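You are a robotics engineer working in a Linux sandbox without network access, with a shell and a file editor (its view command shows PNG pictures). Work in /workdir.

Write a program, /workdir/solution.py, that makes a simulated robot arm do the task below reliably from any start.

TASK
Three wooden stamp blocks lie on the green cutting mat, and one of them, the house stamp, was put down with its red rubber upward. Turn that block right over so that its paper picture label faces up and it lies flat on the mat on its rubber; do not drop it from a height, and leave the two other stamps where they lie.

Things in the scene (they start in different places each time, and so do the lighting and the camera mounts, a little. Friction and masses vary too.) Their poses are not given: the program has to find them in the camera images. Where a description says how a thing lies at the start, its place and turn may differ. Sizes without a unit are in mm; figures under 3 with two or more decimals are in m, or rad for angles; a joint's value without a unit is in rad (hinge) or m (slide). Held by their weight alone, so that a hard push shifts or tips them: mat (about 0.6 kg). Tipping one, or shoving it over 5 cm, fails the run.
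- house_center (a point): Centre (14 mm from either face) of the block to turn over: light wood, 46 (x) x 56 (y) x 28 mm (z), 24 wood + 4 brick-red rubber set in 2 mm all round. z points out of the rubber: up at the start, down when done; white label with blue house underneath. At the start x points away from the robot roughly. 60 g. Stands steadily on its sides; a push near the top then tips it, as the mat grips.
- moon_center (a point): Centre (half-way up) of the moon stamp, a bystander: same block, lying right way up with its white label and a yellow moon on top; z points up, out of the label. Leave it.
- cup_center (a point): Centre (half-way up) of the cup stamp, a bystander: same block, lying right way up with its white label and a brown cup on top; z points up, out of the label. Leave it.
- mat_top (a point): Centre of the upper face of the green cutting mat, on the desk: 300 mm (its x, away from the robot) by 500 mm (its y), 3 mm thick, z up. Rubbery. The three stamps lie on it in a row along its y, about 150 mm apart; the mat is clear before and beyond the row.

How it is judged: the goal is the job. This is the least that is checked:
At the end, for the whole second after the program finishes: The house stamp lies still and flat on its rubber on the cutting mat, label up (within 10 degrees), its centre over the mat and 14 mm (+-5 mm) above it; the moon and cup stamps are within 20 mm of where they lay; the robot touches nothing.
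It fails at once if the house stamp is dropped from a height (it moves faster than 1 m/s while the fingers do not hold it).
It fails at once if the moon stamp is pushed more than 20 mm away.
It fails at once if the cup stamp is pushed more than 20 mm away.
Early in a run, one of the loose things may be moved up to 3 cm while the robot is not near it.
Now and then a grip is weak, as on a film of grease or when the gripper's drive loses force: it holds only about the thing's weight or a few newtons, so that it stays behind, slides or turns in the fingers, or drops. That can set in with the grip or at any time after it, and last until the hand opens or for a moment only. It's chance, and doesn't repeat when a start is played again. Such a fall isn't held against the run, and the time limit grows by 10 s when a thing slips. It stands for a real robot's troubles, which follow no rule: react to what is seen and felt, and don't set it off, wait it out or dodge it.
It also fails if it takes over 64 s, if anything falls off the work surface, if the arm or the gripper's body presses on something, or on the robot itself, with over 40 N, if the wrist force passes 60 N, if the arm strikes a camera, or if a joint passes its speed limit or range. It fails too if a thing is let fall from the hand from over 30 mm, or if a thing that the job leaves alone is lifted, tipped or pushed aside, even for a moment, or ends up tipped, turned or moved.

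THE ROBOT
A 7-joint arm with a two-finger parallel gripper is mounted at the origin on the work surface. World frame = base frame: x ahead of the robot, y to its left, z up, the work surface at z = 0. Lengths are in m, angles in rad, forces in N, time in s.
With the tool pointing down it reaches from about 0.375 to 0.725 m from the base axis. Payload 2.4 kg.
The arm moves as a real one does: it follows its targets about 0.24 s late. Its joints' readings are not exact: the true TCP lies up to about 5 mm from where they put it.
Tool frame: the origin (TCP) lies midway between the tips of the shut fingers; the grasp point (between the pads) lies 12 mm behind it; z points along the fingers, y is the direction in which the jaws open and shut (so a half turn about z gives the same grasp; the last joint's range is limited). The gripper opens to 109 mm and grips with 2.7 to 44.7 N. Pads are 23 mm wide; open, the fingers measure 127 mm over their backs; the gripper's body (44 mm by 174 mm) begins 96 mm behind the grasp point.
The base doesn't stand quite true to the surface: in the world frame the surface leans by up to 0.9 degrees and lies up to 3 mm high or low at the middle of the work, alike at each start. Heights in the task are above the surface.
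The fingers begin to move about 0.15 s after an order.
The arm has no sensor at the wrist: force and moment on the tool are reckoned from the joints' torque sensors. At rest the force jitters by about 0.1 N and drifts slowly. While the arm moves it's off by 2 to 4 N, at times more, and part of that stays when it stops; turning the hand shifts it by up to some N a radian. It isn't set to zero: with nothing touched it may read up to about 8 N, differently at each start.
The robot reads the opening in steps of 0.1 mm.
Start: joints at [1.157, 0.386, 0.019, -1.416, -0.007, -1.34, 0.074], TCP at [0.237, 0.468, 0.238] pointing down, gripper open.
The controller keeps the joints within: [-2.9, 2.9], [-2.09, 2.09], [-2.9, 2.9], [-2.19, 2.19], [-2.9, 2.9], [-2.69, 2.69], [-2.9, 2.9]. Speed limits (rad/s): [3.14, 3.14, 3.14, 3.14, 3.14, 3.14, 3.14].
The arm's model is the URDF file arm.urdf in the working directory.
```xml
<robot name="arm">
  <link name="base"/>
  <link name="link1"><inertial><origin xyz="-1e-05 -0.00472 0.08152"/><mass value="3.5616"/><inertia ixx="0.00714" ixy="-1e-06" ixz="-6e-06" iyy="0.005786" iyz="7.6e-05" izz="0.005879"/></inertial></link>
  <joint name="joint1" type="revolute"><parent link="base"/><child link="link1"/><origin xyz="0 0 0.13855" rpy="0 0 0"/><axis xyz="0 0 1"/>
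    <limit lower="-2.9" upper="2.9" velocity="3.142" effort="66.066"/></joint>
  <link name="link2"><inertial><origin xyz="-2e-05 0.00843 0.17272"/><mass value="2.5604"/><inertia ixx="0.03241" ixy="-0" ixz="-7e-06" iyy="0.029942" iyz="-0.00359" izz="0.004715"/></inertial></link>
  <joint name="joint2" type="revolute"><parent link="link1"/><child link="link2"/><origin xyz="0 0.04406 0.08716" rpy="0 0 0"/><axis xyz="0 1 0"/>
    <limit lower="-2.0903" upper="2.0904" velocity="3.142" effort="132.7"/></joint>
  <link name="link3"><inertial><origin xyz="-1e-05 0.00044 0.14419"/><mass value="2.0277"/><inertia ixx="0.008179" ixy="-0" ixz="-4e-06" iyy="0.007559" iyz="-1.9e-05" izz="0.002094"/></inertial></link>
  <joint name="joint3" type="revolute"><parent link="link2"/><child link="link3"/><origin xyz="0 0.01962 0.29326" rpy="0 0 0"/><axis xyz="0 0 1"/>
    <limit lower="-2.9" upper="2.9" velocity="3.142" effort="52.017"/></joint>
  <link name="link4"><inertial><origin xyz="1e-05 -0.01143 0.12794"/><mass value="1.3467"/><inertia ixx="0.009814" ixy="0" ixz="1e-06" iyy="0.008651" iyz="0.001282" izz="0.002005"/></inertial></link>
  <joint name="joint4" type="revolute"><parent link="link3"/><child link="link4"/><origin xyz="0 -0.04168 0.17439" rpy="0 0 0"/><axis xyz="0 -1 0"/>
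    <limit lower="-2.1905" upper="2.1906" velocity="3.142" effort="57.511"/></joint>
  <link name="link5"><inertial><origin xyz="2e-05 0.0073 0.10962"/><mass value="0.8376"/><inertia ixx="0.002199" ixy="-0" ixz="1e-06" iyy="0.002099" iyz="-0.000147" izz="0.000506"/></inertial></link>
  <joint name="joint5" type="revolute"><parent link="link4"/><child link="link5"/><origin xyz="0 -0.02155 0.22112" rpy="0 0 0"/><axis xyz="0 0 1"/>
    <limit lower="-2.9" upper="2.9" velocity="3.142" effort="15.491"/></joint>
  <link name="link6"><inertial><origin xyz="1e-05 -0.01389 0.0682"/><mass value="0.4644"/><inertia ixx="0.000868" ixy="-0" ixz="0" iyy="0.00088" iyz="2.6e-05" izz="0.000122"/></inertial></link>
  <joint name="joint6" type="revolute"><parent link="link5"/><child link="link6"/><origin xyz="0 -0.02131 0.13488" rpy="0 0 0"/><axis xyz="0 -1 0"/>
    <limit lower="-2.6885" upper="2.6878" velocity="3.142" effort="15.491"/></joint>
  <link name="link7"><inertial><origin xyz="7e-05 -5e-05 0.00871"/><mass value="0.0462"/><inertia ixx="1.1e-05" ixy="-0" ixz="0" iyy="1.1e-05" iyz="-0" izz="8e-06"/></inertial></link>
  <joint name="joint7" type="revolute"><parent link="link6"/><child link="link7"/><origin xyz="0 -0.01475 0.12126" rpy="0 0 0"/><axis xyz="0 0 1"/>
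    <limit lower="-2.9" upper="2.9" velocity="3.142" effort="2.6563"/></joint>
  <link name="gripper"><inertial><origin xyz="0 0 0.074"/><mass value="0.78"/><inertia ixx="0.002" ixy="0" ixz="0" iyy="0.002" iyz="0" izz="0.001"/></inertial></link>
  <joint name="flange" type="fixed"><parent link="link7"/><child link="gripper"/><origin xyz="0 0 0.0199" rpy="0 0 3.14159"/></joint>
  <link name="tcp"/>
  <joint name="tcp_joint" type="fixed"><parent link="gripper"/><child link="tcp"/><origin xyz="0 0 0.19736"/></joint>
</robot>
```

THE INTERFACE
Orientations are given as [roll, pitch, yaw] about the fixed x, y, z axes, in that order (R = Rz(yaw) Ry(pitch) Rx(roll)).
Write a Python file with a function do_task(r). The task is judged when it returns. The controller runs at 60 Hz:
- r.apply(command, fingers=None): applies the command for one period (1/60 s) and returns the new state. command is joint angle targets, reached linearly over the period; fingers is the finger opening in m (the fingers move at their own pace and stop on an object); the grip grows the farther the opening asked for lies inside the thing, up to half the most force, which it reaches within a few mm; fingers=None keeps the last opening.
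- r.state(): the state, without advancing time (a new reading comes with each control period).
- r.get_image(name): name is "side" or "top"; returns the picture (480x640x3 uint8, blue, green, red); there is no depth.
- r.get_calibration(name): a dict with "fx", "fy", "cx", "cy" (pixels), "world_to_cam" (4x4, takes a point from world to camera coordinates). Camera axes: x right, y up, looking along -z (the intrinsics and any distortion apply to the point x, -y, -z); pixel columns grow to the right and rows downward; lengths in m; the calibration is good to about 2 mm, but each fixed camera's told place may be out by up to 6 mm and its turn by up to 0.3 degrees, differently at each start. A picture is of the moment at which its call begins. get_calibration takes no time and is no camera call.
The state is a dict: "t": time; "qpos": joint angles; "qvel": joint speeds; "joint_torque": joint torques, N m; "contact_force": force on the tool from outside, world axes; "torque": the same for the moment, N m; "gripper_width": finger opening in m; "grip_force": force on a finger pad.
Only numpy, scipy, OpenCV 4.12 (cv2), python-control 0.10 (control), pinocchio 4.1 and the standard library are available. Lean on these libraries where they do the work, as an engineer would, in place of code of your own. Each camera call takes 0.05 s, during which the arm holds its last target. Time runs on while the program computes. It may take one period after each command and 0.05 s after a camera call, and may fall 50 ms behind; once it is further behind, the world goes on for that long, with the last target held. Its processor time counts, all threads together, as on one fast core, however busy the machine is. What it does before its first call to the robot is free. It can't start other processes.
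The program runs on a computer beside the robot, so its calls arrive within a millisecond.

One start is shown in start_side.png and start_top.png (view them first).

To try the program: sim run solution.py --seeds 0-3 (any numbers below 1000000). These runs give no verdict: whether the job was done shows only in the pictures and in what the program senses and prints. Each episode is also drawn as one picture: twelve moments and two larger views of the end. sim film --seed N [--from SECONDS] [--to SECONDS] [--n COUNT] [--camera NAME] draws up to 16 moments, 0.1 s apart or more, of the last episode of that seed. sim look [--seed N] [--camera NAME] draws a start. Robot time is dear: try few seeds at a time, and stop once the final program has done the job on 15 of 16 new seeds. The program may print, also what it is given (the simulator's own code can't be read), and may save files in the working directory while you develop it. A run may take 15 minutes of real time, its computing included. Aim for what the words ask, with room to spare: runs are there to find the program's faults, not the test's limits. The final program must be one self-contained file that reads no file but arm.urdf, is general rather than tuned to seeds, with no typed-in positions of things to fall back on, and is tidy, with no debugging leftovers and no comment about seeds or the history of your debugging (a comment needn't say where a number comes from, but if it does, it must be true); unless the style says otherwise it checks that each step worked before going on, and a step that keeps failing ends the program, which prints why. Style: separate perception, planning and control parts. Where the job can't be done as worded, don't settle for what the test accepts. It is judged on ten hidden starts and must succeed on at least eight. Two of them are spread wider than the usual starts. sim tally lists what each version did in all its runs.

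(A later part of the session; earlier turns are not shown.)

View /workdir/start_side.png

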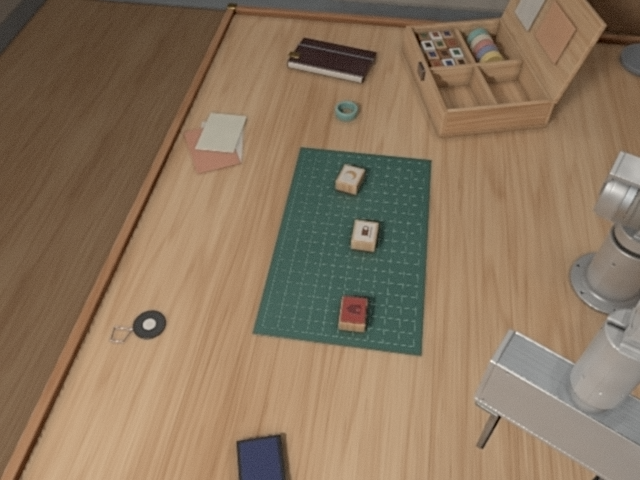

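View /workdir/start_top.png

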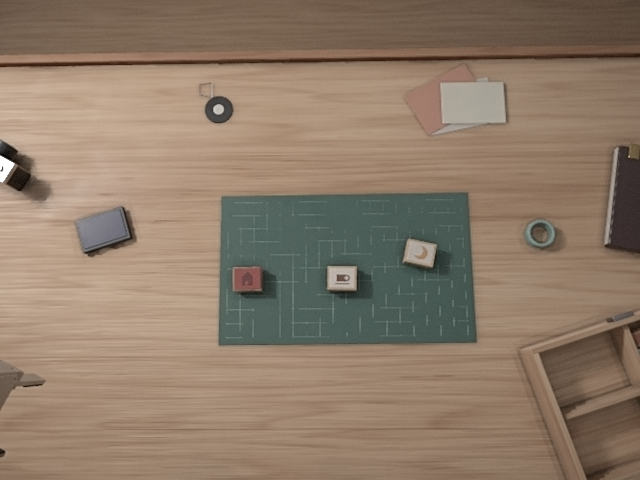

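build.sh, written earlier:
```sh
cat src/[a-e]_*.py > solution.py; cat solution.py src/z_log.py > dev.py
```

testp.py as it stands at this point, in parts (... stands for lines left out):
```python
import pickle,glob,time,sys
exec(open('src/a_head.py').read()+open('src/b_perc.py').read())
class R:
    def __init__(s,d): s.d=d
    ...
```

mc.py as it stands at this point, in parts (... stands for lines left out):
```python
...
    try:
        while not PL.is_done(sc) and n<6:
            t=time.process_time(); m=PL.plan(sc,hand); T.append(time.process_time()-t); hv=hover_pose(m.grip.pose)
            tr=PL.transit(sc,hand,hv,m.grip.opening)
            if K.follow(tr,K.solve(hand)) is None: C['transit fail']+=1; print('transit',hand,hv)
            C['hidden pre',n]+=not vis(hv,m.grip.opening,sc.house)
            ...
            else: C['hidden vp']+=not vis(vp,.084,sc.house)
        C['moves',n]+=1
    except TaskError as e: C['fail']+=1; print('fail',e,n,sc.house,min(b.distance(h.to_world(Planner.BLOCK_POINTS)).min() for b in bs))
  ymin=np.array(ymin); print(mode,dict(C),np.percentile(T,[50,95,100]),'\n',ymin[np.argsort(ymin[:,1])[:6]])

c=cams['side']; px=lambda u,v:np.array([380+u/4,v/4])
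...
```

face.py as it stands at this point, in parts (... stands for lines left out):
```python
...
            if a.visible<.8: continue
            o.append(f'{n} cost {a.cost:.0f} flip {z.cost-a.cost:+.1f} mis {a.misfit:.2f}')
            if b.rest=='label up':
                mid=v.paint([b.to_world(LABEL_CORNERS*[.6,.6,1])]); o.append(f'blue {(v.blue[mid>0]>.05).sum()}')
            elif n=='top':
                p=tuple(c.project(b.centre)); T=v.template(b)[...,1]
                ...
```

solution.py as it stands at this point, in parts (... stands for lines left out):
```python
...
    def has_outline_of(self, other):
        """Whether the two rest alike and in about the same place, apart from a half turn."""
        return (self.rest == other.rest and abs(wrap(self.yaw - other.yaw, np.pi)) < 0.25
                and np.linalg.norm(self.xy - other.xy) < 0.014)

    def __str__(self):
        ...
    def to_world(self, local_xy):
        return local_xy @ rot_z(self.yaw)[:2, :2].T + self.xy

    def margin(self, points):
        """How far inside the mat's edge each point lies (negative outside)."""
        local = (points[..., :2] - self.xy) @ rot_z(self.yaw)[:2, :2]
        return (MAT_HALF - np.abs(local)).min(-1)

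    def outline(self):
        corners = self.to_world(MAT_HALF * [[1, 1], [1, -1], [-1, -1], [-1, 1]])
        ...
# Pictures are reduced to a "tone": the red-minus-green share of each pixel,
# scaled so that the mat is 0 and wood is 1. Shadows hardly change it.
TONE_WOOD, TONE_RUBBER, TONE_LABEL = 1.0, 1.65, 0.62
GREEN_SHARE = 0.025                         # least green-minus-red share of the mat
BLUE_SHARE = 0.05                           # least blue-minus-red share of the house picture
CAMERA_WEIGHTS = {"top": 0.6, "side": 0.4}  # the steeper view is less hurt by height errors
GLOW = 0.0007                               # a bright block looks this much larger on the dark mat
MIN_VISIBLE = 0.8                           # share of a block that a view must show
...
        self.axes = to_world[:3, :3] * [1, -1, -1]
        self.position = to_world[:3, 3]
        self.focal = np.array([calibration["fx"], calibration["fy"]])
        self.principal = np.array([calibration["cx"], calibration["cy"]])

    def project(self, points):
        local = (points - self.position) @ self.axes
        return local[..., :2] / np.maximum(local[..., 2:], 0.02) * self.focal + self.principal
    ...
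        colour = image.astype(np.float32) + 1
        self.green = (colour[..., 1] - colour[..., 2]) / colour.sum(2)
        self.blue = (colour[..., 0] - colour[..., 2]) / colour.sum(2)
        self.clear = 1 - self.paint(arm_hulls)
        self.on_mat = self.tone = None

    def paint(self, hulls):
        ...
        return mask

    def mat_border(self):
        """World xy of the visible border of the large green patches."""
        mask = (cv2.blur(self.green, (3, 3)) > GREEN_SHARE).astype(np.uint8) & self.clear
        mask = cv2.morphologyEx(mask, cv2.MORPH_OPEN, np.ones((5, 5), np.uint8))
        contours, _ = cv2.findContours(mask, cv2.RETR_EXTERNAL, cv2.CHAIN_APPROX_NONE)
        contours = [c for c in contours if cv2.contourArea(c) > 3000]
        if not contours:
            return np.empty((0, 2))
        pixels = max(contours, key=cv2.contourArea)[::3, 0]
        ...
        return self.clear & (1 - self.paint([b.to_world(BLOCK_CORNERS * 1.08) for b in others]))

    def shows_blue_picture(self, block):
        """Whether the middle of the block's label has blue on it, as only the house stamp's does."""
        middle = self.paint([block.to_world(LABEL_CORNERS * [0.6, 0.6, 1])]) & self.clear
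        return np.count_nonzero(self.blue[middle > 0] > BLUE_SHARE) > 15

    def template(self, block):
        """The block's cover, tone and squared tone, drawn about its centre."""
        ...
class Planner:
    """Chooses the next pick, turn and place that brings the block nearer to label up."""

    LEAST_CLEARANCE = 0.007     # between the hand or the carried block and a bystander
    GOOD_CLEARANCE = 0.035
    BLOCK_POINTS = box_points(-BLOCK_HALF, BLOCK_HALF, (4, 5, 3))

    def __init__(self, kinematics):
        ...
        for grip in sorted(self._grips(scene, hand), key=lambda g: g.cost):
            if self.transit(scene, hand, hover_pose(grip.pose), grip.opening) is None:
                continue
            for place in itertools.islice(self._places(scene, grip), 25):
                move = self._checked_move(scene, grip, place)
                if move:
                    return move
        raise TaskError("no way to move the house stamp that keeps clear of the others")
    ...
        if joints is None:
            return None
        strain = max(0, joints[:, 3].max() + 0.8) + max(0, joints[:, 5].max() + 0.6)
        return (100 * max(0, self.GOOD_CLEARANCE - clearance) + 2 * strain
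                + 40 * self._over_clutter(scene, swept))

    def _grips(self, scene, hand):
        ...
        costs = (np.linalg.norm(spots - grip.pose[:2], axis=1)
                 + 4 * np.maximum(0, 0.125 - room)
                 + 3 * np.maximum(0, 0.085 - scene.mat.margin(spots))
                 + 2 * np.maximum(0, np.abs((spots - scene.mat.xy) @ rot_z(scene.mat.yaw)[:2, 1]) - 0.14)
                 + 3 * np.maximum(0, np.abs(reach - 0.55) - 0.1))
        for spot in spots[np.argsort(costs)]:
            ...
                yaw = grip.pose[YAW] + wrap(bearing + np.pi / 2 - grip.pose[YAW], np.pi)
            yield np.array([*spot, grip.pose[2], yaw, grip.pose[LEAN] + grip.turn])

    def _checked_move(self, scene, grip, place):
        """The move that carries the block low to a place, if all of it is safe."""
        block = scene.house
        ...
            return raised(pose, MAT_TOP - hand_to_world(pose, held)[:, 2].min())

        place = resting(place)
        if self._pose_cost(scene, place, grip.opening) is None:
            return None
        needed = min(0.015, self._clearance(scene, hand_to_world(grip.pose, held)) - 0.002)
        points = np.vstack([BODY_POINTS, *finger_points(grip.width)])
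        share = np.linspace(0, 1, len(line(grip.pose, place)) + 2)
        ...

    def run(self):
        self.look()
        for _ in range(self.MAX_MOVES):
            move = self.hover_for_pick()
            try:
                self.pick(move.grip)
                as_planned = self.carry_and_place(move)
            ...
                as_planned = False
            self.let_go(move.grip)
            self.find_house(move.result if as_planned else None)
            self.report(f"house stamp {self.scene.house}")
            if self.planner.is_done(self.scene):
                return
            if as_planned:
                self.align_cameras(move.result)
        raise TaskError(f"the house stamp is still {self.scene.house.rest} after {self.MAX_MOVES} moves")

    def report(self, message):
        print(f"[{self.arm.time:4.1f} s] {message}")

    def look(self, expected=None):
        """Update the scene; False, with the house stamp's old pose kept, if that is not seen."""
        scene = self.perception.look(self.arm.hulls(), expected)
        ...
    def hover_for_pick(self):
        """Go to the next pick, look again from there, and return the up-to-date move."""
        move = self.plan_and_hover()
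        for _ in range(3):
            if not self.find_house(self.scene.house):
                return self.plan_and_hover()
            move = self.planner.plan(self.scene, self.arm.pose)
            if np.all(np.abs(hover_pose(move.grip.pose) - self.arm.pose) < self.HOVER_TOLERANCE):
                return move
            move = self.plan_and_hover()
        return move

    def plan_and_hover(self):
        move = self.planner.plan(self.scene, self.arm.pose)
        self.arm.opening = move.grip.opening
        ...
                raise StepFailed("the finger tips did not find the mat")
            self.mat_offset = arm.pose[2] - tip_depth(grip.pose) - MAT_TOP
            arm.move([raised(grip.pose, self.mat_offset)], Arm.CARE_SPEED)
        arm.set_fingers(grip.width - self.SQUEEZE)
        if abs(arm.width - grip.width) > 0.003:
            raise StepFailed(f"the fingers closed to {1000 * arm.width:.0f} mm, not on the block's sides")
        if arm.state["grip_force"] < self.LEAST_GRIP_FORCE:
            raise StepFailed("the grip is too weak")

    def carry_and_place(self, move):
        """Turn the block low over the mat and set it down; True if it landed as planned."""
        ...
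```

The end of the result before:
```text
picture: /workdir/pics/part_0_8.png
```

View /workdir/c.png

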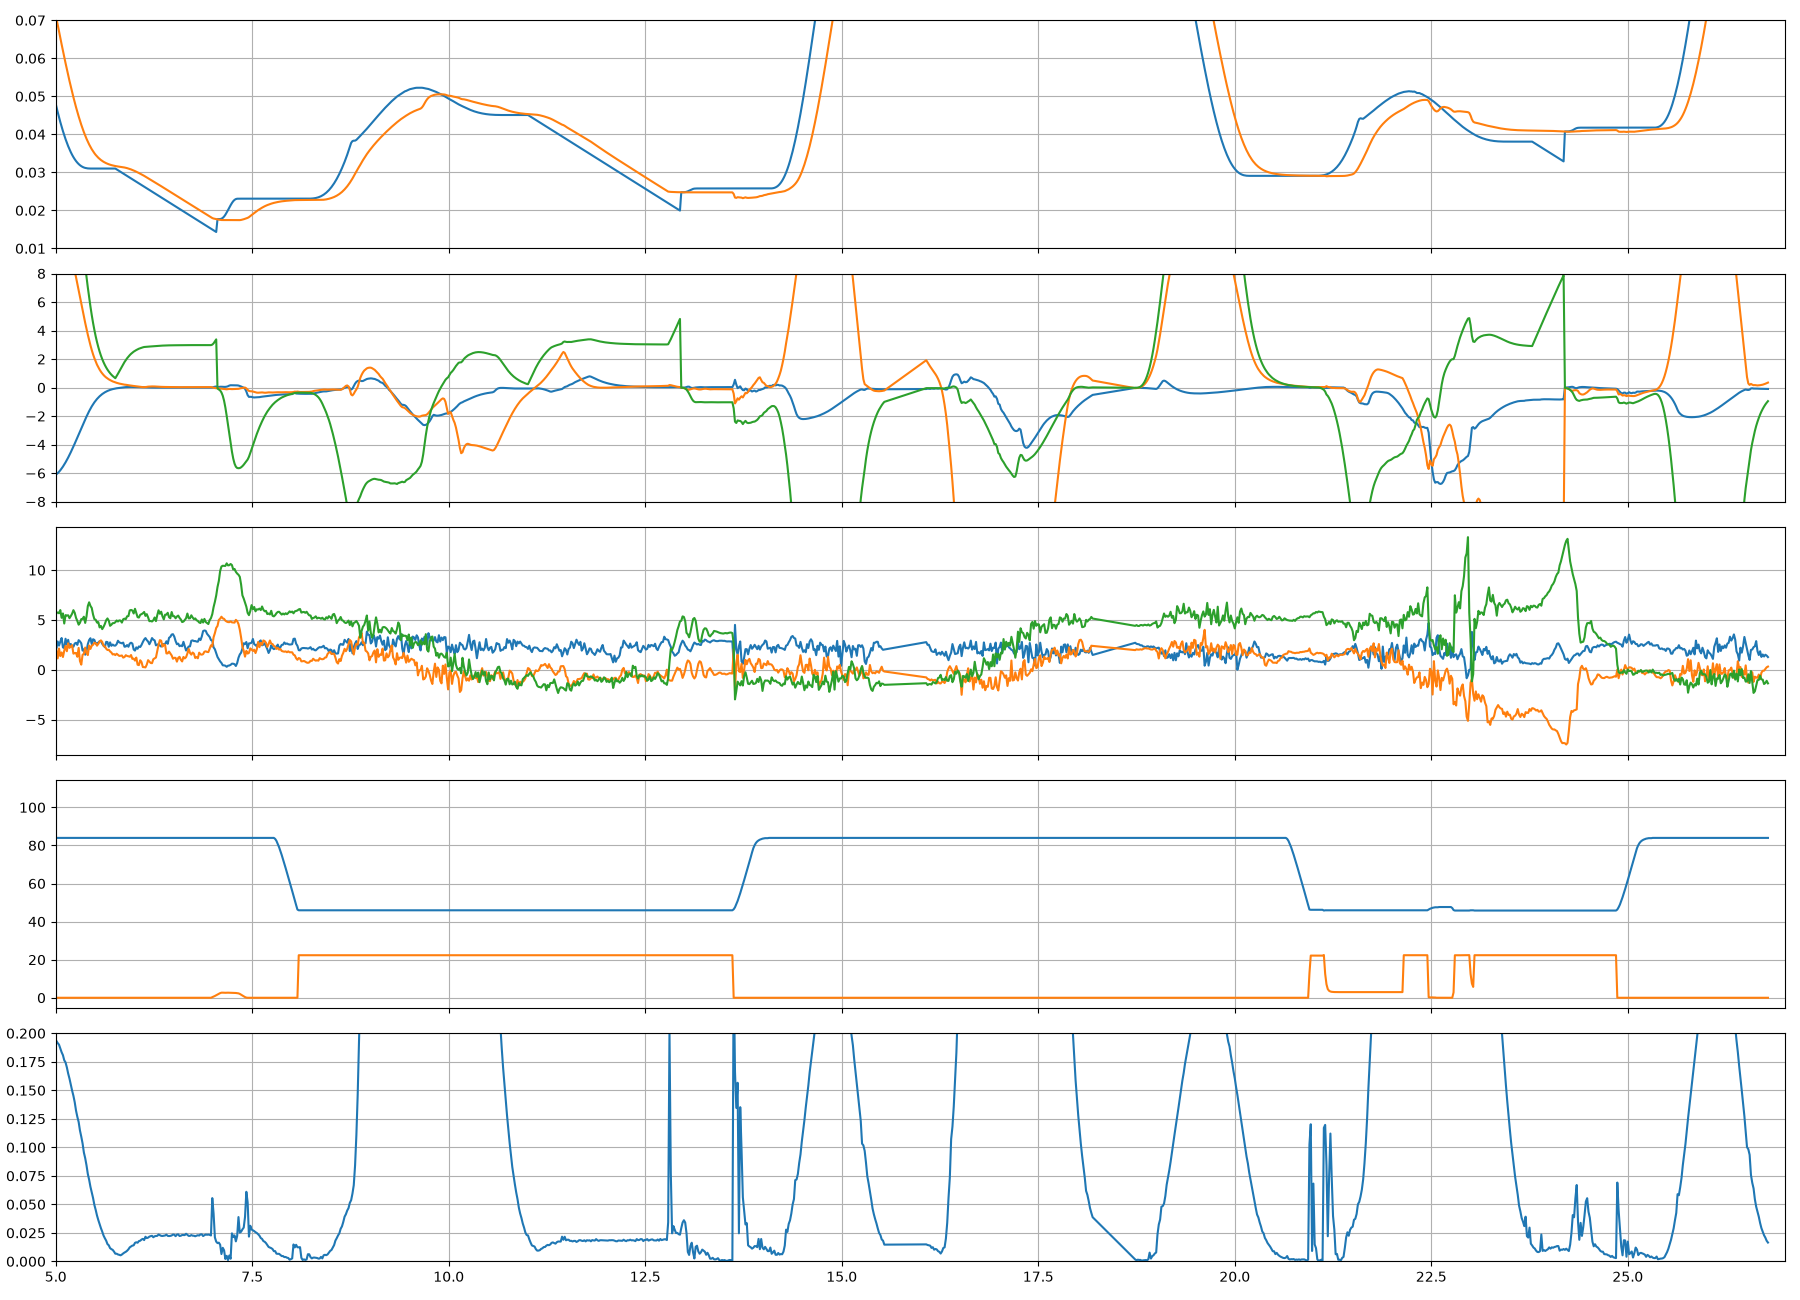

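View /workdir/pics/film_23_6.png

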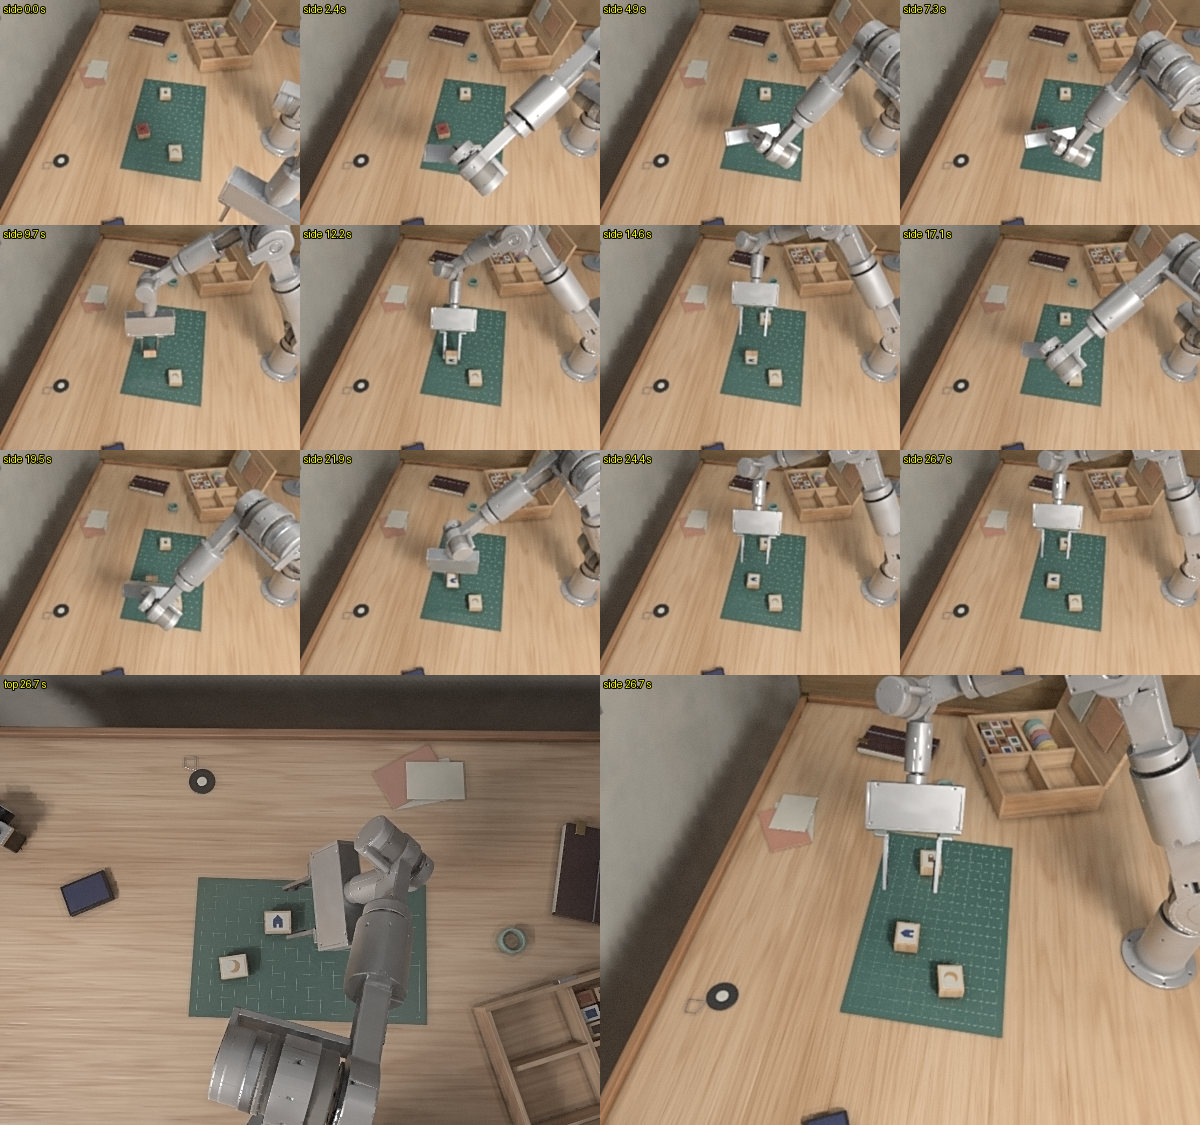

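```bash
cd /workdir; python3 - <<'E'
def sub(f,*pairs):
    s=open(f).read()
    for a,b in pairs:
        assert a in s,a
        s=s.replace(a,b)
    open(f,'w').write(s)
sub('src/a_head.py',("other.xy) < 0.014","other.xy) < 0.018"),
('''    def margin(self, points):
        """How far inside the mat's edge each point lies (negative outside)."""
        local = (points[..., :2] - self.xy) @ rot_z(self.yaw)[:2, :2]
        return (MAT_HALF - np.abs(local)).min(-1)
''','''    def to_local(self, points):
        return (points[..., :2] - self.xy) @ rot_z(self.yaw)[:2, :2]

    def margin(self, points):
        """How far inside the mat's edge each point lies (negative outside)."""
        return (MAT_HALF - np.abs(self.to_local(points))).min(-1)
'''))
sub('src/b_perc.py',
('''GREEN_SHARE = 0.025                         # least green-minus-red share of the mat
BLUE_SHARE = 0.05                           # least blue-minus-red share of the house picture
''','''BLUE_STEP = 0.07                            # blue-minus-red share of the house picture over its label's
WORK_RADIUS = 0.95                          # the mat is looked for this near to the robot's base
'''),
('''        self.principal = np.array([calibration["cx"], calibration["cy"]])
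''','''        self.principal = np.array([calibration["cx"], calibration["cy"]])
        self.green_threshold = None     # parts the mat from the desk; set by the first picture
'''),
('''        self.clear = 1 - self.paint(arm_hulls)
''','''        if camera.green_threshold is None:
            desk_level, mat_level = np.percentile(self.green, [50, 97])
            camera.green_threshold = 0.35 * desk_level + 0.65 * mat_level
        self.clear = 1 - self.paint(arm_hulls)
'''),
("> GREEN_SHARE)","> self.camera.green_threshold)"),
("border of the large green patches","border of the largest green patch"),
("if cv2.contourArea(c) > 3000]","if cv2.contourArea(c) > 3000\n                    and np.linalg.norm(self.camera.to_plane(c.mean((0, 1)), MAT_TOP)) < WORK_RADIUS]"),
('''        middle = self.paint([block.to_world(LABEL_CORNERS * [0.6, 0.6, 1])]) & self.clear
        return np.count_nonzero(self.blue[middle > 0] > BLUE_SHARE) > 15
''','''        label = self.blue[(self.paint([block.to_world(LABEL_CORNERS * [0.75, 0.75, 1])]) & self.clear) > 0]
        return label.size > 50 and np.count_nonzero(label > np.median(label) + BLUE_STEP) > 15
'''),("Whether the middle of the block's label","Whether the block's label"))
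sub('src/c_plan.py',
('''            for place in itertools.islice(self._places(scene, grip), 25):
                move = self._checked_move(scene, grip, place)
''','''            places = itertools.islice(self._places(scene, grip), 25)
            for room, place in itertools.product(self.CARRY_ROOM, places):
                move = self._checked_move(scene, grip, place, room)
'''),
("def _checked_move(self, scene, grip, place):","def _checked_move(self, scene, grip, place, room):"),
("needed = min(0.015,","needed = min(room,"),
('''    LEAST_CLEARANCE = 0.007     # between the hand or the carried block and a bystander
    GOOD_CLEARANCE = 0.035
''','''    LEAST_CLEARANCE = 0.007     # between the hand and a bystander
    SAFE_CLEARANCE = 0.018      # covers the errors of the cameras and the arm
    GOOD_CLEARANCE = 0.035
    CARRY_ROOM = (0.030, 0.015)     # between the carried block and a bystander: wanted, and least
'''),
('''        return (100 * max(0, self.GOOD_CLEARANCE - clearance) + 2 * strain
                + 40 * self._over_clutter(scene, swept))''','''        return (100 * max(0, self.GOOD_CLEARANCE - clearance) + 1000 * max(0, self.SAFE_CLEARANCE - clearance)
                + 2 * strain + 40 * self._over_clutter(scene, swept))'''),
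("np.abs((spots - scene.mat.xy) @ rot_z(scene.mat.yaw)[:2, 1])","np.abs(scene.mat.to_local(spots)[:, 1])"),
('''        if self._pose_cost(scene, place, grip.opening) is None:
            return None
''','''        place_cost = self._pose_cost(scene, place, grip.opening)
        if place_cost is None or (room == self.CARRY_ROOM[0] and place_cost > 1.5):
            return None
'''))
sub('src/e_task.py',
('''        arm.set_fingers(grip.width - self.SQUEEZE)
        if abs(arm.width - grip.width) > 0.003:
            raise StepFailed(f"the fingers closed to {1000 * arm.width:.0f} mm, not on the block's sides")
        if arm.state["grip_force"] < self.LEAST_GRIP_FORCE:
            raise StepFailed("the grip is too weak")
''','''        for _ in range(3):
            arm.set_fingers(grip.width - self.SQUEEZE)
            if abs(arm.width - grip.width) > 0.003:
                raise StepFailed(f"the fingers closed to {1000 * arm.width:.0f} mm, not on the block's sides")
            if arm.state["grip_force"] > self.LEAST_GRIP_FORCE:
                return
            self.report("the grip feels weak: letting go of it")
            arm.set_fingers(grip.width + 0.008)
        raise StepFailed("the grip stays too weak")
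'''),
('''        for _ in range(self.MAX_MOVES):
            move = self.hover_for_pick()
''','''        self.report(f"house stamp {self.scene.house}")
        before = None
        for _ in range(self.MAX_MOVES):
            move = self.hover_for_pick()
            before = before or self.scene
'''),
('''            if self.planner.is_done(self.scene):
''','''            if self.planner.is_done(self.scene):
                self.report_bystanders(before)
'''),
('''    def look(self, e''','''    def report_bystanders(self, before):
        old, new = (s.mat.to_local(np.array([b.xy for b in s.bystanders])) for s in (before, self.scene))
        shift = np.linalg.norm(new - old, axis=1).max()
        self.report(f"the other stamps were last seen within {1000 * shift:.0f} mm of where they lay")

    def look(self, e'''),
("weak: letting go of it","weak: opening to grip afresh"))
s=open('mc.py').read()
s=s.replace("            tr=PL.transit(sc,hand,hv","            CL.append(PL._clearance(sc,hand_to_world(m.grip.pose,np.vstack([BODY_POINTS,*finger_points(m.grip.opening)]))))\n            tr=PL.transit(sc,hand,hv").replace("T=[];","T=[]; CL=[];").replace("np.percentile(T,[50,95,100]),","np.percentile(T,[50,95,100]),np.percentile(CL,[0,1,5,50]),")
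open('mc.py','w').write(s)
s=open('face.py').read().replace("o.append(f'blue {(v.blue[mid>0]>.05).sum()}')","o.append(f'blue {v.shows_blue_picture(b)} {[v.shows_blue_picture(x) for x in sc.bystanders]}')")
open('face.py','w').write(s)
E
sh build.sh; python3 mc.py | grep -v '^ '; python3 testp.py | grep -v '^ ' | cut -c1-170;  python3 face.py | grep -E 'label|none'; cat solution.py | sed -n '/^# Planning/,$p'
```

```text
start {('hidden pre', 0): 0, 'hidden post': 0, 'hidden vp': 0, ('hidden pre', 1): 0, ('moves', 2): 250} [0.024 0.04  0.085] [0.013 0.025 0.032 0.058] 
slip {('hidden pre', 0): 18, 'hidden post': 0, 'hidden vp': 0, ('hidden pre', 1): 0, ('moves', 2): 140, ('moves', 1): 110} [0.019 0.037 0.043] [0.018 0.019 0.028 0.063] 
[ 0.325 -0.366] [(0.06, np.float64(0.024)), (0.07, np.float64(0.011)), (0.08, np.float64(0.002)), (0.09, np.float64(0.015)), (0.1, np.float64(0.028))] [ 0.078 -0.449] [(0.2, array([ 0.001, -0.568])), (0.25, array([ 0.032, -0.478])), (0.3, array([ 0.063, -0.387]))]
0.48 0.47 rubber up at (0.683, 0.002), yaw 0 deg | rubber up at (0.683, 0.002), yaw 0 deg disagree [-8.3  6.6] [0.579 0.031]
0.46 0.45 rubber up at (0.672, -0.055), yaw 25 deg | rubber up at (0.672, -0.055), yaw 25 deg disagree [ 6.4 -4.9] [0.642 0.045]
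0.46 0.46 rubber up at (0.693, 0.060), yaw 0 deg | rubber up at (0.693, 0.060), yaw 0 deg disagree [0.5 9.3] [0.62 0.03]
0.46 0.44 rubber up at (0.606, 0.029), yaw -2 deg | rubber up at (0.606, 0.029), yaw -2 deg disagree [-0.5  5. ] [ 0.564 -0.053]
0.46 0.46 rubber up at (0.554, -0.009), yaw -9 deg | rubber up at (0.554, -0.009), yaw -9 deg disagree [1.8 7.9] [ 0.637 -0.088]
0.46 0.46 rubber up at (0.551, -0.219), yaw -25 deg | rubber up at (0.551, -0.219), yaw -25 deg disagree [0.5 0.4] [ 0.518 -0.062]
0.46 0.46 rubber up at (0.548, 0.046), yaw 21 deg | rubber up at (0.548, 0.046), yaw 21 deg disagree [2.4 6.6] [ 0.449 -0.025]
0.45 0.46 rubber up at (0.621, 0.184), yaw 20 deg | rubber up at (0.621, 0.184), yaw 20 deg disagree [0.9 8.9] [0.545 0.034]
0.45 0.45 rubber up at (0.574, -0.128), yaw 30 deg | rubber up at (0.574, -0.128), yaw 30 deg disagree [-6.1 12.3] [ 0.582 -0.015]
0.45 0.45 rubber up at (0.626, 0.071), yaw 25 deg | rubber up at (0.626, 0.071), yaw 25 deg disagree [-2.8  0.3] [0.552 0.023]
0.45 0.44 rubber up at (0.561, -0.057), yaw 24 deg | rubber up at (0.561, -0.057), yaw 24 deg disagree [-2.1 13.4] [ 0.598 -0.099]
0.44 0.45 rubber up at (0.545, 0.183), yaw -21 deg | rubber up at (0.545, 0.183), yaw -21 deg disagree [11.1 -0.4] [ 0.425 -0.009]
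0.45 0.45 rubber up at (0.454, -0.225), yaw -34 deg | rubber up at (0.454, -0.225), yaw -34 deg disagree [ 4.  -1.6] [ 0.5   -0.028]
0.44 0.43 rubber up at (0.584, 0.001), yaw -9 deg | rubber up at (0.584, 0.001), yaw -9 deg disagree [-10.9  -3.7] [0.569 0.085]
  32.7 label up at (0.603, 0.086), yaw 7 deg top cost -296 flip +0.0 mis 0.11 blue True [False, False] side cost -503 flip +0.0 mis 0.10 blue True [np.False_, False]
  27.8 label up at (0.643, 0.029), yaw 2 deg top cost -286 flip +0.0 mis 0.11 blue True [False, np.False_]
  28.0 label up at (0.545, -0.204), yaw -20 deg top cost -301 flip +0.0 mis 0.11 blue True [np.False_, np.False_] side cost -339 flip +0.0 mis 0.10 blue True [np.False_, np.False_]
  27.3 label up at (0.633, -0.095), yaw -7 deg top cost -300 flip +0.0 mis 0.11 blue True [np.False_, np.False_] side cost -391 flip +0.0 mis 0.10 blue True [np.False_, np.False_]
  24.9 label up at (0.506, 0.042), yaw 2 deg top cost -254 flip +0.0 mis 0.12 blue True [False, np.False_] side cost -460 flip +0.0 mis 0.10 blue True [np.False_, np.False_]
  26.8 label up at (0.609, 0.043), yaw 7 deg top cost -228 flip +0.0 mis 0.11 blue True [False, np.False_] side cost -388 flip +0.0 mis 0.12 blue True [False, np.False_]
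  36.2 label up at (0.613, 0.170), yaw 15 deg top cost -252 flip +0.0 mis 0.12 blue True [False, False] side cost -462 flip +0.0 mis 0.11 blue True [np.False_, np.False_]
  37.2 label up at (0.579, -0.045), yaw -6 deg top cost -414 flip +0.0 mis 0.16 blue True [False, np.False_] side cost -498 flip +0.0 mis 0.14 blue True [np.False_, np.False_]
# Planning
# =============================================================================

# A hand pose is (x, y, z, yaw, lean): the grasp point, the heading of the hand,
# and its lean about the jaw axis, which always stays level. At zero yaw the
# jaws close along y; a positive lean puts the wrist on the +x side.
YAW, LEAN = 3, 4
TIP_LENGTH = 0.012          # grasp point to finger tips
PAD_HALF_WIDTH = 0.0115
FINGER_THICKNESS = 0.009
PALM_DISTANCE = 0.096       # grasp point to the gripper's body
BODY_POINTS = box_points([-0.022, -0.087, -0.185], [0.022, 0.087, -PALM_DISTANCE], (2, 7, 3))

GRIP_HEIGHT = 0.022         # least height of the grasp point over the mat at a pick
PLACE_HEIGHT = 0.030        # its height over the face that will be down, if the block is deep enough
CARRY_CLEARANCE = 0.014     # a carried block's lowest corner stays this far over the mat
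HOVER_BACK, HOVER_UP = 0.075, 0.035
CLUTTER_HEIGHT = 0.10       # room left for whatever stands on the desk beside the mat
JOINT_LIMITS = np.array([2.9, 2.09, 2.9, 2.19, 2.9, 2.69, 2.9])


def hand_rotation(pose):
    return rot_z(pose[YAW]) @ rot_y(pose[LEAN] + np.pi)


def hand_to_world(pose, points):
    return points @ hand_rotation(pose).T + pose[:3]


def raised(pose, height):
    return pose + [0, 0, height, 0, 0]


def hover_pose(pose):
    """The pose drawn back from a block, where the cameras can see past the hand."""
    return np.append(pose[:3] - HOVER_BACK * hand_rotation(pose)[:, 2] + HOVER_UP * UP, pose[3:])


def finger_points(opening):
    finger = box_points([-PAD_HALF_WIDTH, opening / 2, -PALM_DISTANCE],
                        [PAD_HALF_WIDTH, opening / 2 + FINGER_THICKNESS, TIP_LENGTH], (2, 2, 10))
    return finger, finger * [1, -1, 1]


def tip_depth(pose):
    """How far the fingers reach below the grasp point."""
    return TIP_LENGTH * np.cos(pose[LEAN]) + PAD_HALF_WIDTH * abs(np.sin(pose[LEAN]))


def line(start, end):
    """Hand poses along a straight move, close enough together to interpolate joints."""
    steps = np.max(np.abs(end - start) / [0.02, 0.02, 0.02, 0.12, 0.12])
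    return np.linspace(start, end, max(3, int(steps) + 2))


class Kinematics:
    """The arm's geometry. Joint 3 is held at zero, which keeps the elbow up."""

    FREE_JOINTS = [0, 1, 3, 4, 5, 6]

    def __init__(self):
        beside_program = os.path.join(os.path.dirname(globals().get("__file__", "")), "arm.urdf")
        self.model = pin.buildModelFromUrdf("arm.urdf" if os.path.exists("arm.urdf") else beside_program)
        tcp = self.model.frames[self.model.getFrameId("tcp")]
        self.frame = self.model.addFrame(pin.Frame(
            "grasp", tcp.parentJoint, tcp.placement * pin.SE3(np.eye(3), -TIP_LENGTH * UP),
            pin.FrameType.OP_FRAME))
        self.data = self.model.createData()

    def placement(self, q):
        pin.forwardKinematics(self.model, self.data, q)
        return pin.updateFramePlacement(self.model, self.data, self.frame)

    def hand_pose(self, q):
        """The hand pose at given joints, its yaw unwrapped to follow the last joint."""
        placement = self.placement(q)
        jaw, tool = placement.rotation[:, 1], placement.rotation[:, 2]
        rough_yaw = q[0] - q[6] + np.pi
        yaw = rough_yaw + wrap(np.arctan2(-jaw[0], jaw[1]) - rough_yaw)
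        tool = rot_z(-yaw) @ tool
        return np.array([*placement.translation, yaw, np.arctan2(-tool[0], -tool[2])])

    def solve(self, pose, q=None):
        """Joints for a hand pose, or None if it is out of comfortable reach."""
        if q is None:
            wrist = hand_to_world(pose, np.array([0, 0, -0.33]))
            bearing = np.arctan2(wrist[1], wrist[0])
            q = [bearing, 0.6, 0, -1.4, 0, -1.2, bearing - pose[YAW] + np.pi]
        q = np.array(q, float)
        q[2] = 0
        target = pin.SE3(hand_rotation(pose), pose[:3])
        for _ in range(25):
            error = pin.log(self.placement(q).actInv(target)).vector
            if error @ error < 1e-9:
                within = np.all(np.abs(q) < JOINT_LIMITS - 0.06)
                elbow_and_wrist_bent = q[3] < -0.35 and -2.3 < q[5] < -0.3
                return q if within and elbow_and_wrist_bent else None
            jacobian = pin.computeFrameJacobian(self.model, self.data, q, self.frame)[:, self.FREE_JOINTS]
            step = np.linalg.solve(jacobian.T @ jacobian + 1e-5 * np.eye(6), jacobian.T @ error)
            q[self.FREE_JOINTS] += step / max(1, np.abs(step).max() / 0.5)
        return None

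    def follow(self, poses, q=None):
        """Joints along a path of hand poses, or None if a pose is out of reach."""
        path = []
        for pose in poses:
            q = self.solve(pose, q)
            if q is None:
                return None
            path.append(q)
        return np.array(path)

    def hulls(self, q, opening):
        """Point sets whose convex hulls cover the arm, for masking it in pictures."""
        hand = self.placement(q)
        cube = box_points([-1] * 3, [1] * 3)
        ball = np.vstack([cube * 0.65, np.eye(3), -np.eye(3)])
        frames = self.data.oMi
        shoulder, elbow, wrist = frames[2].translation, frames[4].translation, frames[6].translation
        elbow_drive = frames[4].act(np.array([0, 0.045, 0]))
        flange = hand.act(np.array([0, 0, -0.2]))
        hulls = [np.vstack([a + radius * ball, b + radius * ball]) for a, b, radius in (
            (frames[1].translation, shoulder, 0.11), (shoulder, elbow_drive, 0.105),
            (elbow, wrist, 0.075), (wrist, flange, 0.05))]
        for part in (BODY_POINTS, *finger_points(opening)):
            corners = box_points(part.min(0) - 0.007, part.max(0) + 0.007)
            hulls.append(corners @ hand.rotation.T + hand.translation)
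        return hulls


@dataclass(frozen=True)
class Grip:
    """A way to take hold of the block, and the turn to give it about the jaw axis."""
    pose: np.ndarray
    turn: float
    across_faces: bool      # the jaws close on the label and the rubber
    width: float
    opening: float
    cost: float


@dataclass(frozen=True)
class Move:
    grip: Grip
    carry: np.ndarray       # hand poses from just over the pick to just over the place
    place: np.ndarray       # hand pose at which the block should meet the mat
    result: Block


class Planner:
    """Chooses the next pick, turn and place that brings the block nearer to label up."""

    LEAST_CLEARANCE = 0.007     # between the hand and a bystander
    SAFE_CLEARANCE = 0.018      # covers the errors of the cameras and the arm
    GOOD_CLEARANCE = 0.035
    CARRY_ROOM = (0.030, 0.015)     # between the carried block and a bystander: wanted, and least
    BLOCK_POINTS = box_points(-BLOCK_HALF, BLOCK_HALF, (4, 5, 3))

    def __init__(self, kinematics):
        self.kinematics = kinematics

    @staticmethod
    def is_done(scene):
        block = scene.house
        return block.rest == "label up" and scene.mat.margin(block.to_world(BLOCK_CORNERS)).min() > 0

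    def plan(self, scene, hand):
        """The best feasible move, given where the hand is now."""
        for grip in sorted(self._grips(scene, hand), key=lambda g: g.cost):
            if self.transit(scene, hand, hover_pose(grip.pose), grip.opening) is None:
                continue
            places = itertools.islice(self._places(scene, grip), 25)
            for room, place in itertools.product(self.CARRY_ROOM, places):
                move = self._checked_move(scene, grip, place, room)
                if move:
                    return move
        raise TaskError("no way to move the house stamp that keeps clear of the others")

    def transit(self, scene, start, end, opening):
        """Hand poses from one hover to another, round the base and clear of everything; or None."""
        points = np.vstack([BODY_POINTS, *finger_points(opening)])
        path = line(start, end)
        share = np.linspace(0, 1, len(path))
        first, last = (np.array([np.hypot(*p[:2]), np.arctan2(p[1], p[0])]) for p in (start, end))
        radius, bearing = np.linspace(first, last, len(path)).T
        bow = np.sin(np.pi * share)
        for height, outward, delay in itertools.product((0, 0.03, 0.06, 0.1), (0, 0.06, -0.06), (1, 3, 0.5)):
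            path[:, 0], path[:, 1] = (radius + outward * bow) * [np.cos(bearing), np.sin(bearing)]
            path[:, 2] = start[2] + share * (end[2] - start[2]) + height * bow
            path[:, LEAN] = start[LEAN] + share ** delay * (end[LEAN] - start[LEAN])
            swept = np.array([hand_to_world(pose, points) for pose in path])
            gaps = np.min([b.distance(swept).min(1) for b in (scene.house, *scene.bystanders)], 0)
            if (gaps.min() > min(0.018, gaps[0] - 0.002, gaps[-1] - 0.002)
                    and self._over_clutter(scene, swept) <= self._over_clutter(scene, swept[[0, -1]])
                    and self.kinematics.follow(path) is not None):
                return path
        return None

    @staticmethod
    def viewpoint(near, hand, camera):
        """A pose with the hand well aside from a point, on the side away from a camera."""
        facing = np.arctan2(near[1], near[0]) + np.pi / 2
        yaw = hand[YAW] + wrap(facing - hand[YAW], np.pi)
        sideways = rot_z(yaw)[:2, 0]
        way = 1 if sideways @ (near - camera[:2]) > 0 else -1
        xy = near * np.clip(np.linalg.norm(near), 0.45, 0.62) / np.linalg.norm(near) + way * 0.13 * sideways
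        return np.array([*xy, 0.14, yaw, way * np.pi / 4])

    @staticmethod
    def _clearance(scene, points):
        return min(b.distance(points).min() for b in scene.bystanders)

    @staticmethod
    def _over_clutter(scene, points):
        """How far low-lying points reach beyond the mat and a strip around it."""
        return max(0.0, -0.04 - scene.mat.margin(points[points[..., 2] < CLUTTER_HEIGHT]).min(initial=0))

    def _pose_cost(self, scene, pose, opening):
        """Cost of the open hand going in to a pose and out again; None if it cannot."""
        hover = hover_pose(pose)
        points = np.vstack([BODY_POINTS, *finger_points(opening)])
        swept = np.vstack([hand_to_world(pose + share * (hover - pose), points)
                           for share in (0, 0.15, 0.3, 0.6)])
        clearance = self._clearance(scene, swept)
        if clearance < self.LEAST_CLEARANCE:
            return None
        joints = self.kinematics.follow([pose, raised(pose, 0.04), hover])
        if joints is None:
            return None
        strain = max(0, joints[:, 3].max() + 0.8) + max(0, joints[:, 5].max() + 0.6)
        return (100 * max(0, self.GOOD_CLEARANCE - clearance) + 1000 * max(0, self.SAFE_CLEARANCE - clearance)
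                + 2 * strain + 40 * self._over_clutter(scene, swept))

    def _grips(self, scene, hand):
        block = scene.house
        rubber = block.rotation[:, 2]
        for axis, sign in itertools.product(range(3), (1, -1)):
            jaw = sign * block.rotation[:, axis]
            if abs(jaw[2]) > 0.5:
                continue
            yaw = np.arctan2(-jaw[0], jaw[1])
            bearing = np.arctan2(block.xy[1], block.xy[0])
            yaw = bearing + np.pi + wrap(yaw - bearing - np.pi)
            ahead = rot_z(yaw)[:, 0]
            width = 2 * BLOCK_HALF[axis]
< truncated lines 271-299 >
....02) for half in MAT_HALF]
        spots = scene.mat.to_world(np.stack(np.meshgrid(*axes), -1).reshape(-1, 2))
        room = np.min([np.linalg.norm(spots - b.xy, axis=1) for b in scene.bystanders], 0)
        reach = np.linalg.norm(spots, axis=1)
        costs = (np.linalg.norm(spots - grip.pose[:2], axis=1)
                 + 4 * np.maximum(0, 0.125 - room)
                 + 3 * np.maximum(0, 0.085 - scene.mat.margin(spots))
                 + 2 * np.maximum(0, np.abs(scene.mat.to_local(spots)[:, 1]) - 0.14)
                 + 3 * np.maximum(0, np.abs(reach - 0.55) - 0.1))
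        for spot in spots[np.argsort(costs)]:
            bearing = np.arctan2(spot[1], spot[0])
            if grip.across_faces:
                yaw = bearing + np.pi
            else:
                yaw = grip.pose[YAW] + wrap(bearing + np.pi / 2 - grip.pose[YAW], np.pi)
            yield np.array([*spot, grip.pose[2], yaw, grip.pose[LEAN] + grip.turn])

    def _checked_move(self, scene, grip, place, room):
        """The move that carries the block low to a place, if all of it is safe."""
        block = scene.house
        held = (block.to_world(self.BLOCK_POINTS) - grip.pose[:3]) @ hand_rotation(grip.pose)

        def resting(pose):
            return raised(pose, MAT_TOP - hand_to_world(pose, held)[:, 2].min())

        place = resting(place)
        place_cost = self._pose_cost(scene, place, grip.opening)
        if place_cost is None or (room == self.CARRY_ROOM[0] and place_cost > 1.5):
            return None
        needed = min(room, self._clearance(scene, hand_to_world(grip.pose, held)) - 0.002)
        points = np.vstack([BODY_POINTS, *finger_points(grip.width)])
        share = np.linspace(0, 1, len(line(grip.pose, place)) + 2)
        for delay in (1, 2):        # turn while travelling, or mostly afterwards
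            carry = grip.pose + np.column_stack([share] * 3 + [share ** delay] * 2) * (place - grip.pose)
            carry = np.array([raised(resting(pose), CARRY_CLEARANCE) for pose in carry])
            block_gap, hand_gap = (self._clearance(scene, np.vstack([hand_to_world(p, part) for p in carry]))
                                   for part in (held, points))
            if (block_gap > needed and hand_gap > self.LEAST_CLEARANCE
                    and self.kinematics.follow(carry) is not None):
                return Move(grip, carry, place, self._placed_block(block, grip.pose, place))
        return None

    @staticmethod
    def _placed_block(block, pick, place):
        turn = hand_rotation(place) @ hand_rotation(pick).T
        rotation = turn @ block.rotation
        centre = place[:3] + turn @ (block.centre - pick[:3])
        if abs(rotation[2, 2]) > 0.5:
            rest, heading = "rubber up" if rotation[2, 2] > 0 else "label up", rotation[:, 0]
        else:
            rest, heading = "on long side" if abs(rotation[2, 0]) > 0.5 else "on short side", rotation[:, 2]
        return Block(centre[:2], np.arctan2(heading[1], heading[0]), rest)


# =============================================================================
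# Control
# =============================================================================

PERIOD = 1 / 60


class Arm:
    """Smooth and guarded motions of the hand, and the gripper."""

    FREE_SPEED = np.array([0.25, 0.25, 0.25, 1.3, 1.0])     # mean rates of the hand pose
    CARE_SPEED = np.array([0.08, 0.08, 0.08, 0.9, 0.75])
    JOINT_SPEED = 1.1
    LAG = 0.3               # time left for the arm to catch up with its target
    TOUCH_SPEED = 0.013
    TOUCH_FORCE = 3.5       # rise of the upward force that marks a contact
    PAD_TOUCH_FORCE = 1.0   # force on the pad of an open finger that marks a contact
    BUMP_FORCE = 18.0       # change of force that stops a move

    def __init__(self, robot, kinematics):
        self.robot, self.kinematics = robot, kinematics
        self.state = robot.state()
        self.target = np.array(self.state["qpos"], float)
        self.opening = self.state["gripper_width"]

    @property
    def time(self):
        return self.robot.state()["t"]

    @property
    def pose(self):
        """The hand pose that is commanded."""
        return self.kinematics.hand_pose(self.target)

    @property
    def force(self):
        return np.asarray(self.state["contact_force"])

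    @property
    def width(self):
        return self.state["gripper_width"]

    def pad_touches(self):
        return self.state["grip_force"] > self.PAD_TOUCH_FORCE

    def hulls(self):
        return self.kinematics.hulls(np.asarray(self.state["qpos"]), self.width)

    def step(self, q=None):
        if q is not None:
            self.target = q
        self.state = self.robot.apply(self.target, fingers=self.opening)

    def wait(self, seconds):
        for _ in range(round(seconds / PERIOD)):
            self.step()

    def halt(self):
        """Hold the place where the arm is, rather than the one it was heading for."""
        self.step(np.array(self.state["qpos"], float))

    def move(self, poses, speed, stop=None):
        """Pass through hand poses with a minimum-jerk profile and come to rest.

        With a `stop` test, the move halts and returns False as soon as the test
        holds or the hand bumps into something.
        """
        poses = np.vstack([line(a, b)[1:] for a, b in zip([self.pose, *poses], poses)])
        joints = self.kinematics.follow(poses, self.target)
        if joints is None:
            raise TaskError("the path is out of the arm's reach")
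        poses, joints = np.vstack([self.pose, poses]), np.vstack([self.target, joints])
        times = np.maximum(np.linalg.norm(np.diff(poses, axis=0) / speed, axis=1),
                           np.abs(np.diff(joints, axis=0)).max(1) / self.JOINT_SPEED)
        knots = np.append(0, np.cumsum(times + 1e-6))
        path = PchipInterpolator(knots / knots[-1], joints)
        phase = np.linspace(0, 1, int((knots[-1] + 0.2) / PERIOD))
        targets = path(phase ** 3 * (10 - 15 * phase + 6 * phase ** 2))
        force_before = self.force
        for q in [*targets, *[joints[-1]] * round(self.LAG / PERIOD)]:
            self.step(q)
            if stop and (stop() or np.linalg.norm(self.force - force_before) > self.BUMP_FORCE):
                self.halt()
                return False
        return True

    def lower_to_contact(self, lowest, stop):
        """Lower the hand until it meets resistance or `stop` holds, and halt there.

        Returns False if it reaches the height `lowest` first. The force reading
        drifts, so it is compared with that of a moment before.
        """
        pose, forces = self.pose, [self.force[2]] * 30
        while pose[2] > lowest:
            pose = raised(pose, -self.TOUCH_SPEED * PERIOD)
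            self.step(self.kinematics.solve(pose, self.target))
            forces.append(self.force[2])
            if stop() or min(forces[-4:]) - np.median(forces[-40:-15]) > self.TOUCH_FORCE:
                self.halt()
                return True
        return False

    def set_fingers(self, opening):
        """Order an opening and wait until the fingers have stopped."""
        self.opening = opening
        self.wait(0.25)
        for _ in range(40):
            before = self.width
            self.wait(0.05)
            if abs(self.width - before) < 0.00025:
                break


# =============================================================================
# The task
# =============================================================================

class StepFailed(Exception):
    """One pick and place went wrong; it can be tried again after a fresh look."""


class StampTurner:
    """Looks, plans one move and makes it, until the house stamp lies label up."""

    MAX_MOVES = 7
    SQUEEZE = 0.010             # how far inside the block the fingers are ordered
    LEAST_GRIP_FORCE = 5.0
    HOVER_TOLERANCE = [0.008, 0.008, 0.012, 0.2, 0.25]     # near enough to go straight in from

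    def __init__(self, robot):
        kinematics = Kinematics()
        self.planner = Planner(kinematics)
        self.perception = Perception(robot)
        self.arm = Arm(robot, kinematics)
        self.start_pose = self.arm.pose
        self.scene = None
        self.mat_offset = 0.0   # the mat's height as the arm feels it, less its nominal height

    def run(self):
        self.look()
        self.report(f"house stamp {self.scene.house}")
        before = None
        for _ in range(self.MAX_MOVES):
            move = self.hover_for_pick()
            before = before or self.scene
            try:
                self.pick(move.grip)
                as_planned = self.carry_and_place(move)
            except StepFailed as failure:
                self.report(f"move given up: {failure}")
                as_planned = False
            self.let_go(move.grip)
            self.find_house(move.result if as_planned else None)
            self.report(f"house stamp {self.scene.house}")
            if self.planner.is_done(self.scene):
                self.report_bystanders(before)
                return
            if as_planned:
                self.align_cameras(move.result)
        raise TaskError(f"the house stamp is still {self.scene.house.rest} after {self.MAX_MOVES} moves")

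    def report(self, message):
        print(f"[{self.arm.time:4.1f} s] {message}")

    def report_bystanders(self, before):
        old, new = (s.mat.to_local(np.array([b.xy for b in s.bystanders])) for s in (before, self.scene))
        shift = np.linalg.norm(new - old, axis=1).max()
        self.report(f"the other stamps were last seen within {1000 * shift:.0f} mm of where they lay")

    def look(self, expected=None):
        """Update the scene; False, with the house stamp's old pose kept, if that is not seen."""
        scene = self.perception.look(self.arm.hulls(), expected)
        self.scene = scene if scene.house else replace(scene, house=self.scene.house)
        return scene.house is not None

    def travel(self, pose):
        """Take the empty hand to a pose; False if there is no clear path to it."""
        path = self.planner.transit(self.scene, self.arm.pose, pose, self.arm.opening)
        return path is not None and self.arm.move(path, Arm.FREE_SPEED)

    def find_house(self, expected):
        """Look for the house stamp, taking the hand farther out of the way if need be.

        Returns whether the hand could stay where it was.
        """
        seen = self.look(expected)
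        if seen and self.scene.house.sure:
            return True
        aside = self.planner.viewpoint(self.scene.house.xy if seen else self.arm.pose[:2], self.arm.pose,
                                       self.perception.cameras["side"].position)
        for pose in (aside, self.start_pose):
            if self.travel(pose) and self.look(expected):
                self.scene = replace(self.scene, house=replace(self.scene.house, sure=True))
                return False
        raise TaskError("cannot see the house stamp resting on the mat")

    def align_cameras(self, expected):
        """A block just set down lies where the hand put it: correct the cameras towards that."""
        if self.scene.house.has_outline_of(expected):
            self.scene = self.perception.shift(0.7 * (expected.xy - self.scene.house.xy))

    def hover_for_pick(self):
        """Go to the next pick, look again from there, and return the up-to-date move."""
        move = self.plan_and_hover()
        for _ in range(3):
            if not self.find_house(self.scene.house):
                return self.plan_and_hover()
            move = self.planner.plan(self.scene, self.arm.pose)
            if np.all(np.abs(hover_pose(move.grip.pose) - self.arm.pose) < self.HOVER_TOLERANCE):
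                return move
            move = self.plan_and_hover()
        return move

    def plan_and_hover(self):
        move = self.planner.plan(self.scene, self.arm.pose)
        self.arm.opening = move.grip.opening
        if not self.travel(hover_pose(move.grip.pose)):
            raise TaskError("no clear path to the house stamp")
        return move

    def pick(self, grip):
        """Put the fingers around the block and close them.

        The tips come close to the mat beside a flat block, so they first feel for it.
        """
        arm = self.arm
        arm.opening = grip.opening
        tip_height = grip.pose[2] - tip_depth(grip.pose) - MAT_TOP
        feel_mat = tip_height < 0.0105
        if not arm.move([raised(grip.pose, self.mat_offset + 0.006 * feel_mat)], Arm.CARE_SPEED, arm.pad_touches):
            raise StepFailed("the fingers met something on the way in")
        if feel_mat:
            if not arm.lower_to_contact(grip.pose[2] - tip_height - 0.018, arm.pad_touches):
                raise StepFailed("the finger tips did not find the mat")
            self.mat_offset = arm.pose[2] - tip_depth(grip.pose) - MAT_TOP
            arm.move([raised(grip.pose, self.mat_offset)], Arm.CARE_SPEED)
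        for _ in range(3):
            arm.set_fingers(grip.width - self.SQUEEZE)
            if abs(arm.width - grip.width) > 0.003:
                raise StepFailed(f"the fingers closed to {1000 * arm.width:.0f} mm, not on the block's sides")
            if arm.state["grip_force"] > self.LEAST_GRIP_FORCE:
                return
            self.report("the grip feels weak: opening to grip afresh")
            arm.set_fingers(grip.width + 0.008)
        raise StepFailed("the grip stays too weak")

    def carry_and_place(self, move):
        """Turn the block low over the mat and set it down; True if it landed as planned."""
        arm = self.arm
        held_width = arm.width

        def lost():
            return abs(arm.width - held_width) > 0.0025

        carried = arm.move([raised(pose, self.mat_offset) for pose in move.carry], Arm.CARE_SPEED, lost)
        if not lost():
            tips_on_mat = MAT_TOP + self.mat_offset + tip_depth(arm.pose)
            if not arm.lower_to_contact(tips_on_mat - 0.015, lost):
                raise TaskError("the mat cannot be felt under the block")
        if lost():
            raise StepFailed("the block slipped out of the fingers")
        if not carried:
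            raise StepFailed("the block met something while it was carried")
        height_error = arm.pose[2] - self.mat_offset - move.place[2]
        self.report(f"set down {1000 * height_error:+.0f} mm from the planned height")
        arm.move([raised(arm.pose, 0.001)], Arm.CARE_SPEED)     # take the load off before opening
        return abs(height_error) < 0.012

    def let_go(self, grip):
        self.arm.set_fingers(max(grip.opening, self.arm.width))
        self.arm.move([hover_pose(self.arm.pose)], 1.3 * Arm.CARE_SPEED)


def do_task(r):
    try:
        StampTurner(r).run()
        print("done: the house stamp lies on the mat, label up")
    except TaskError as error:
        print(f"stopped: {error}")
```

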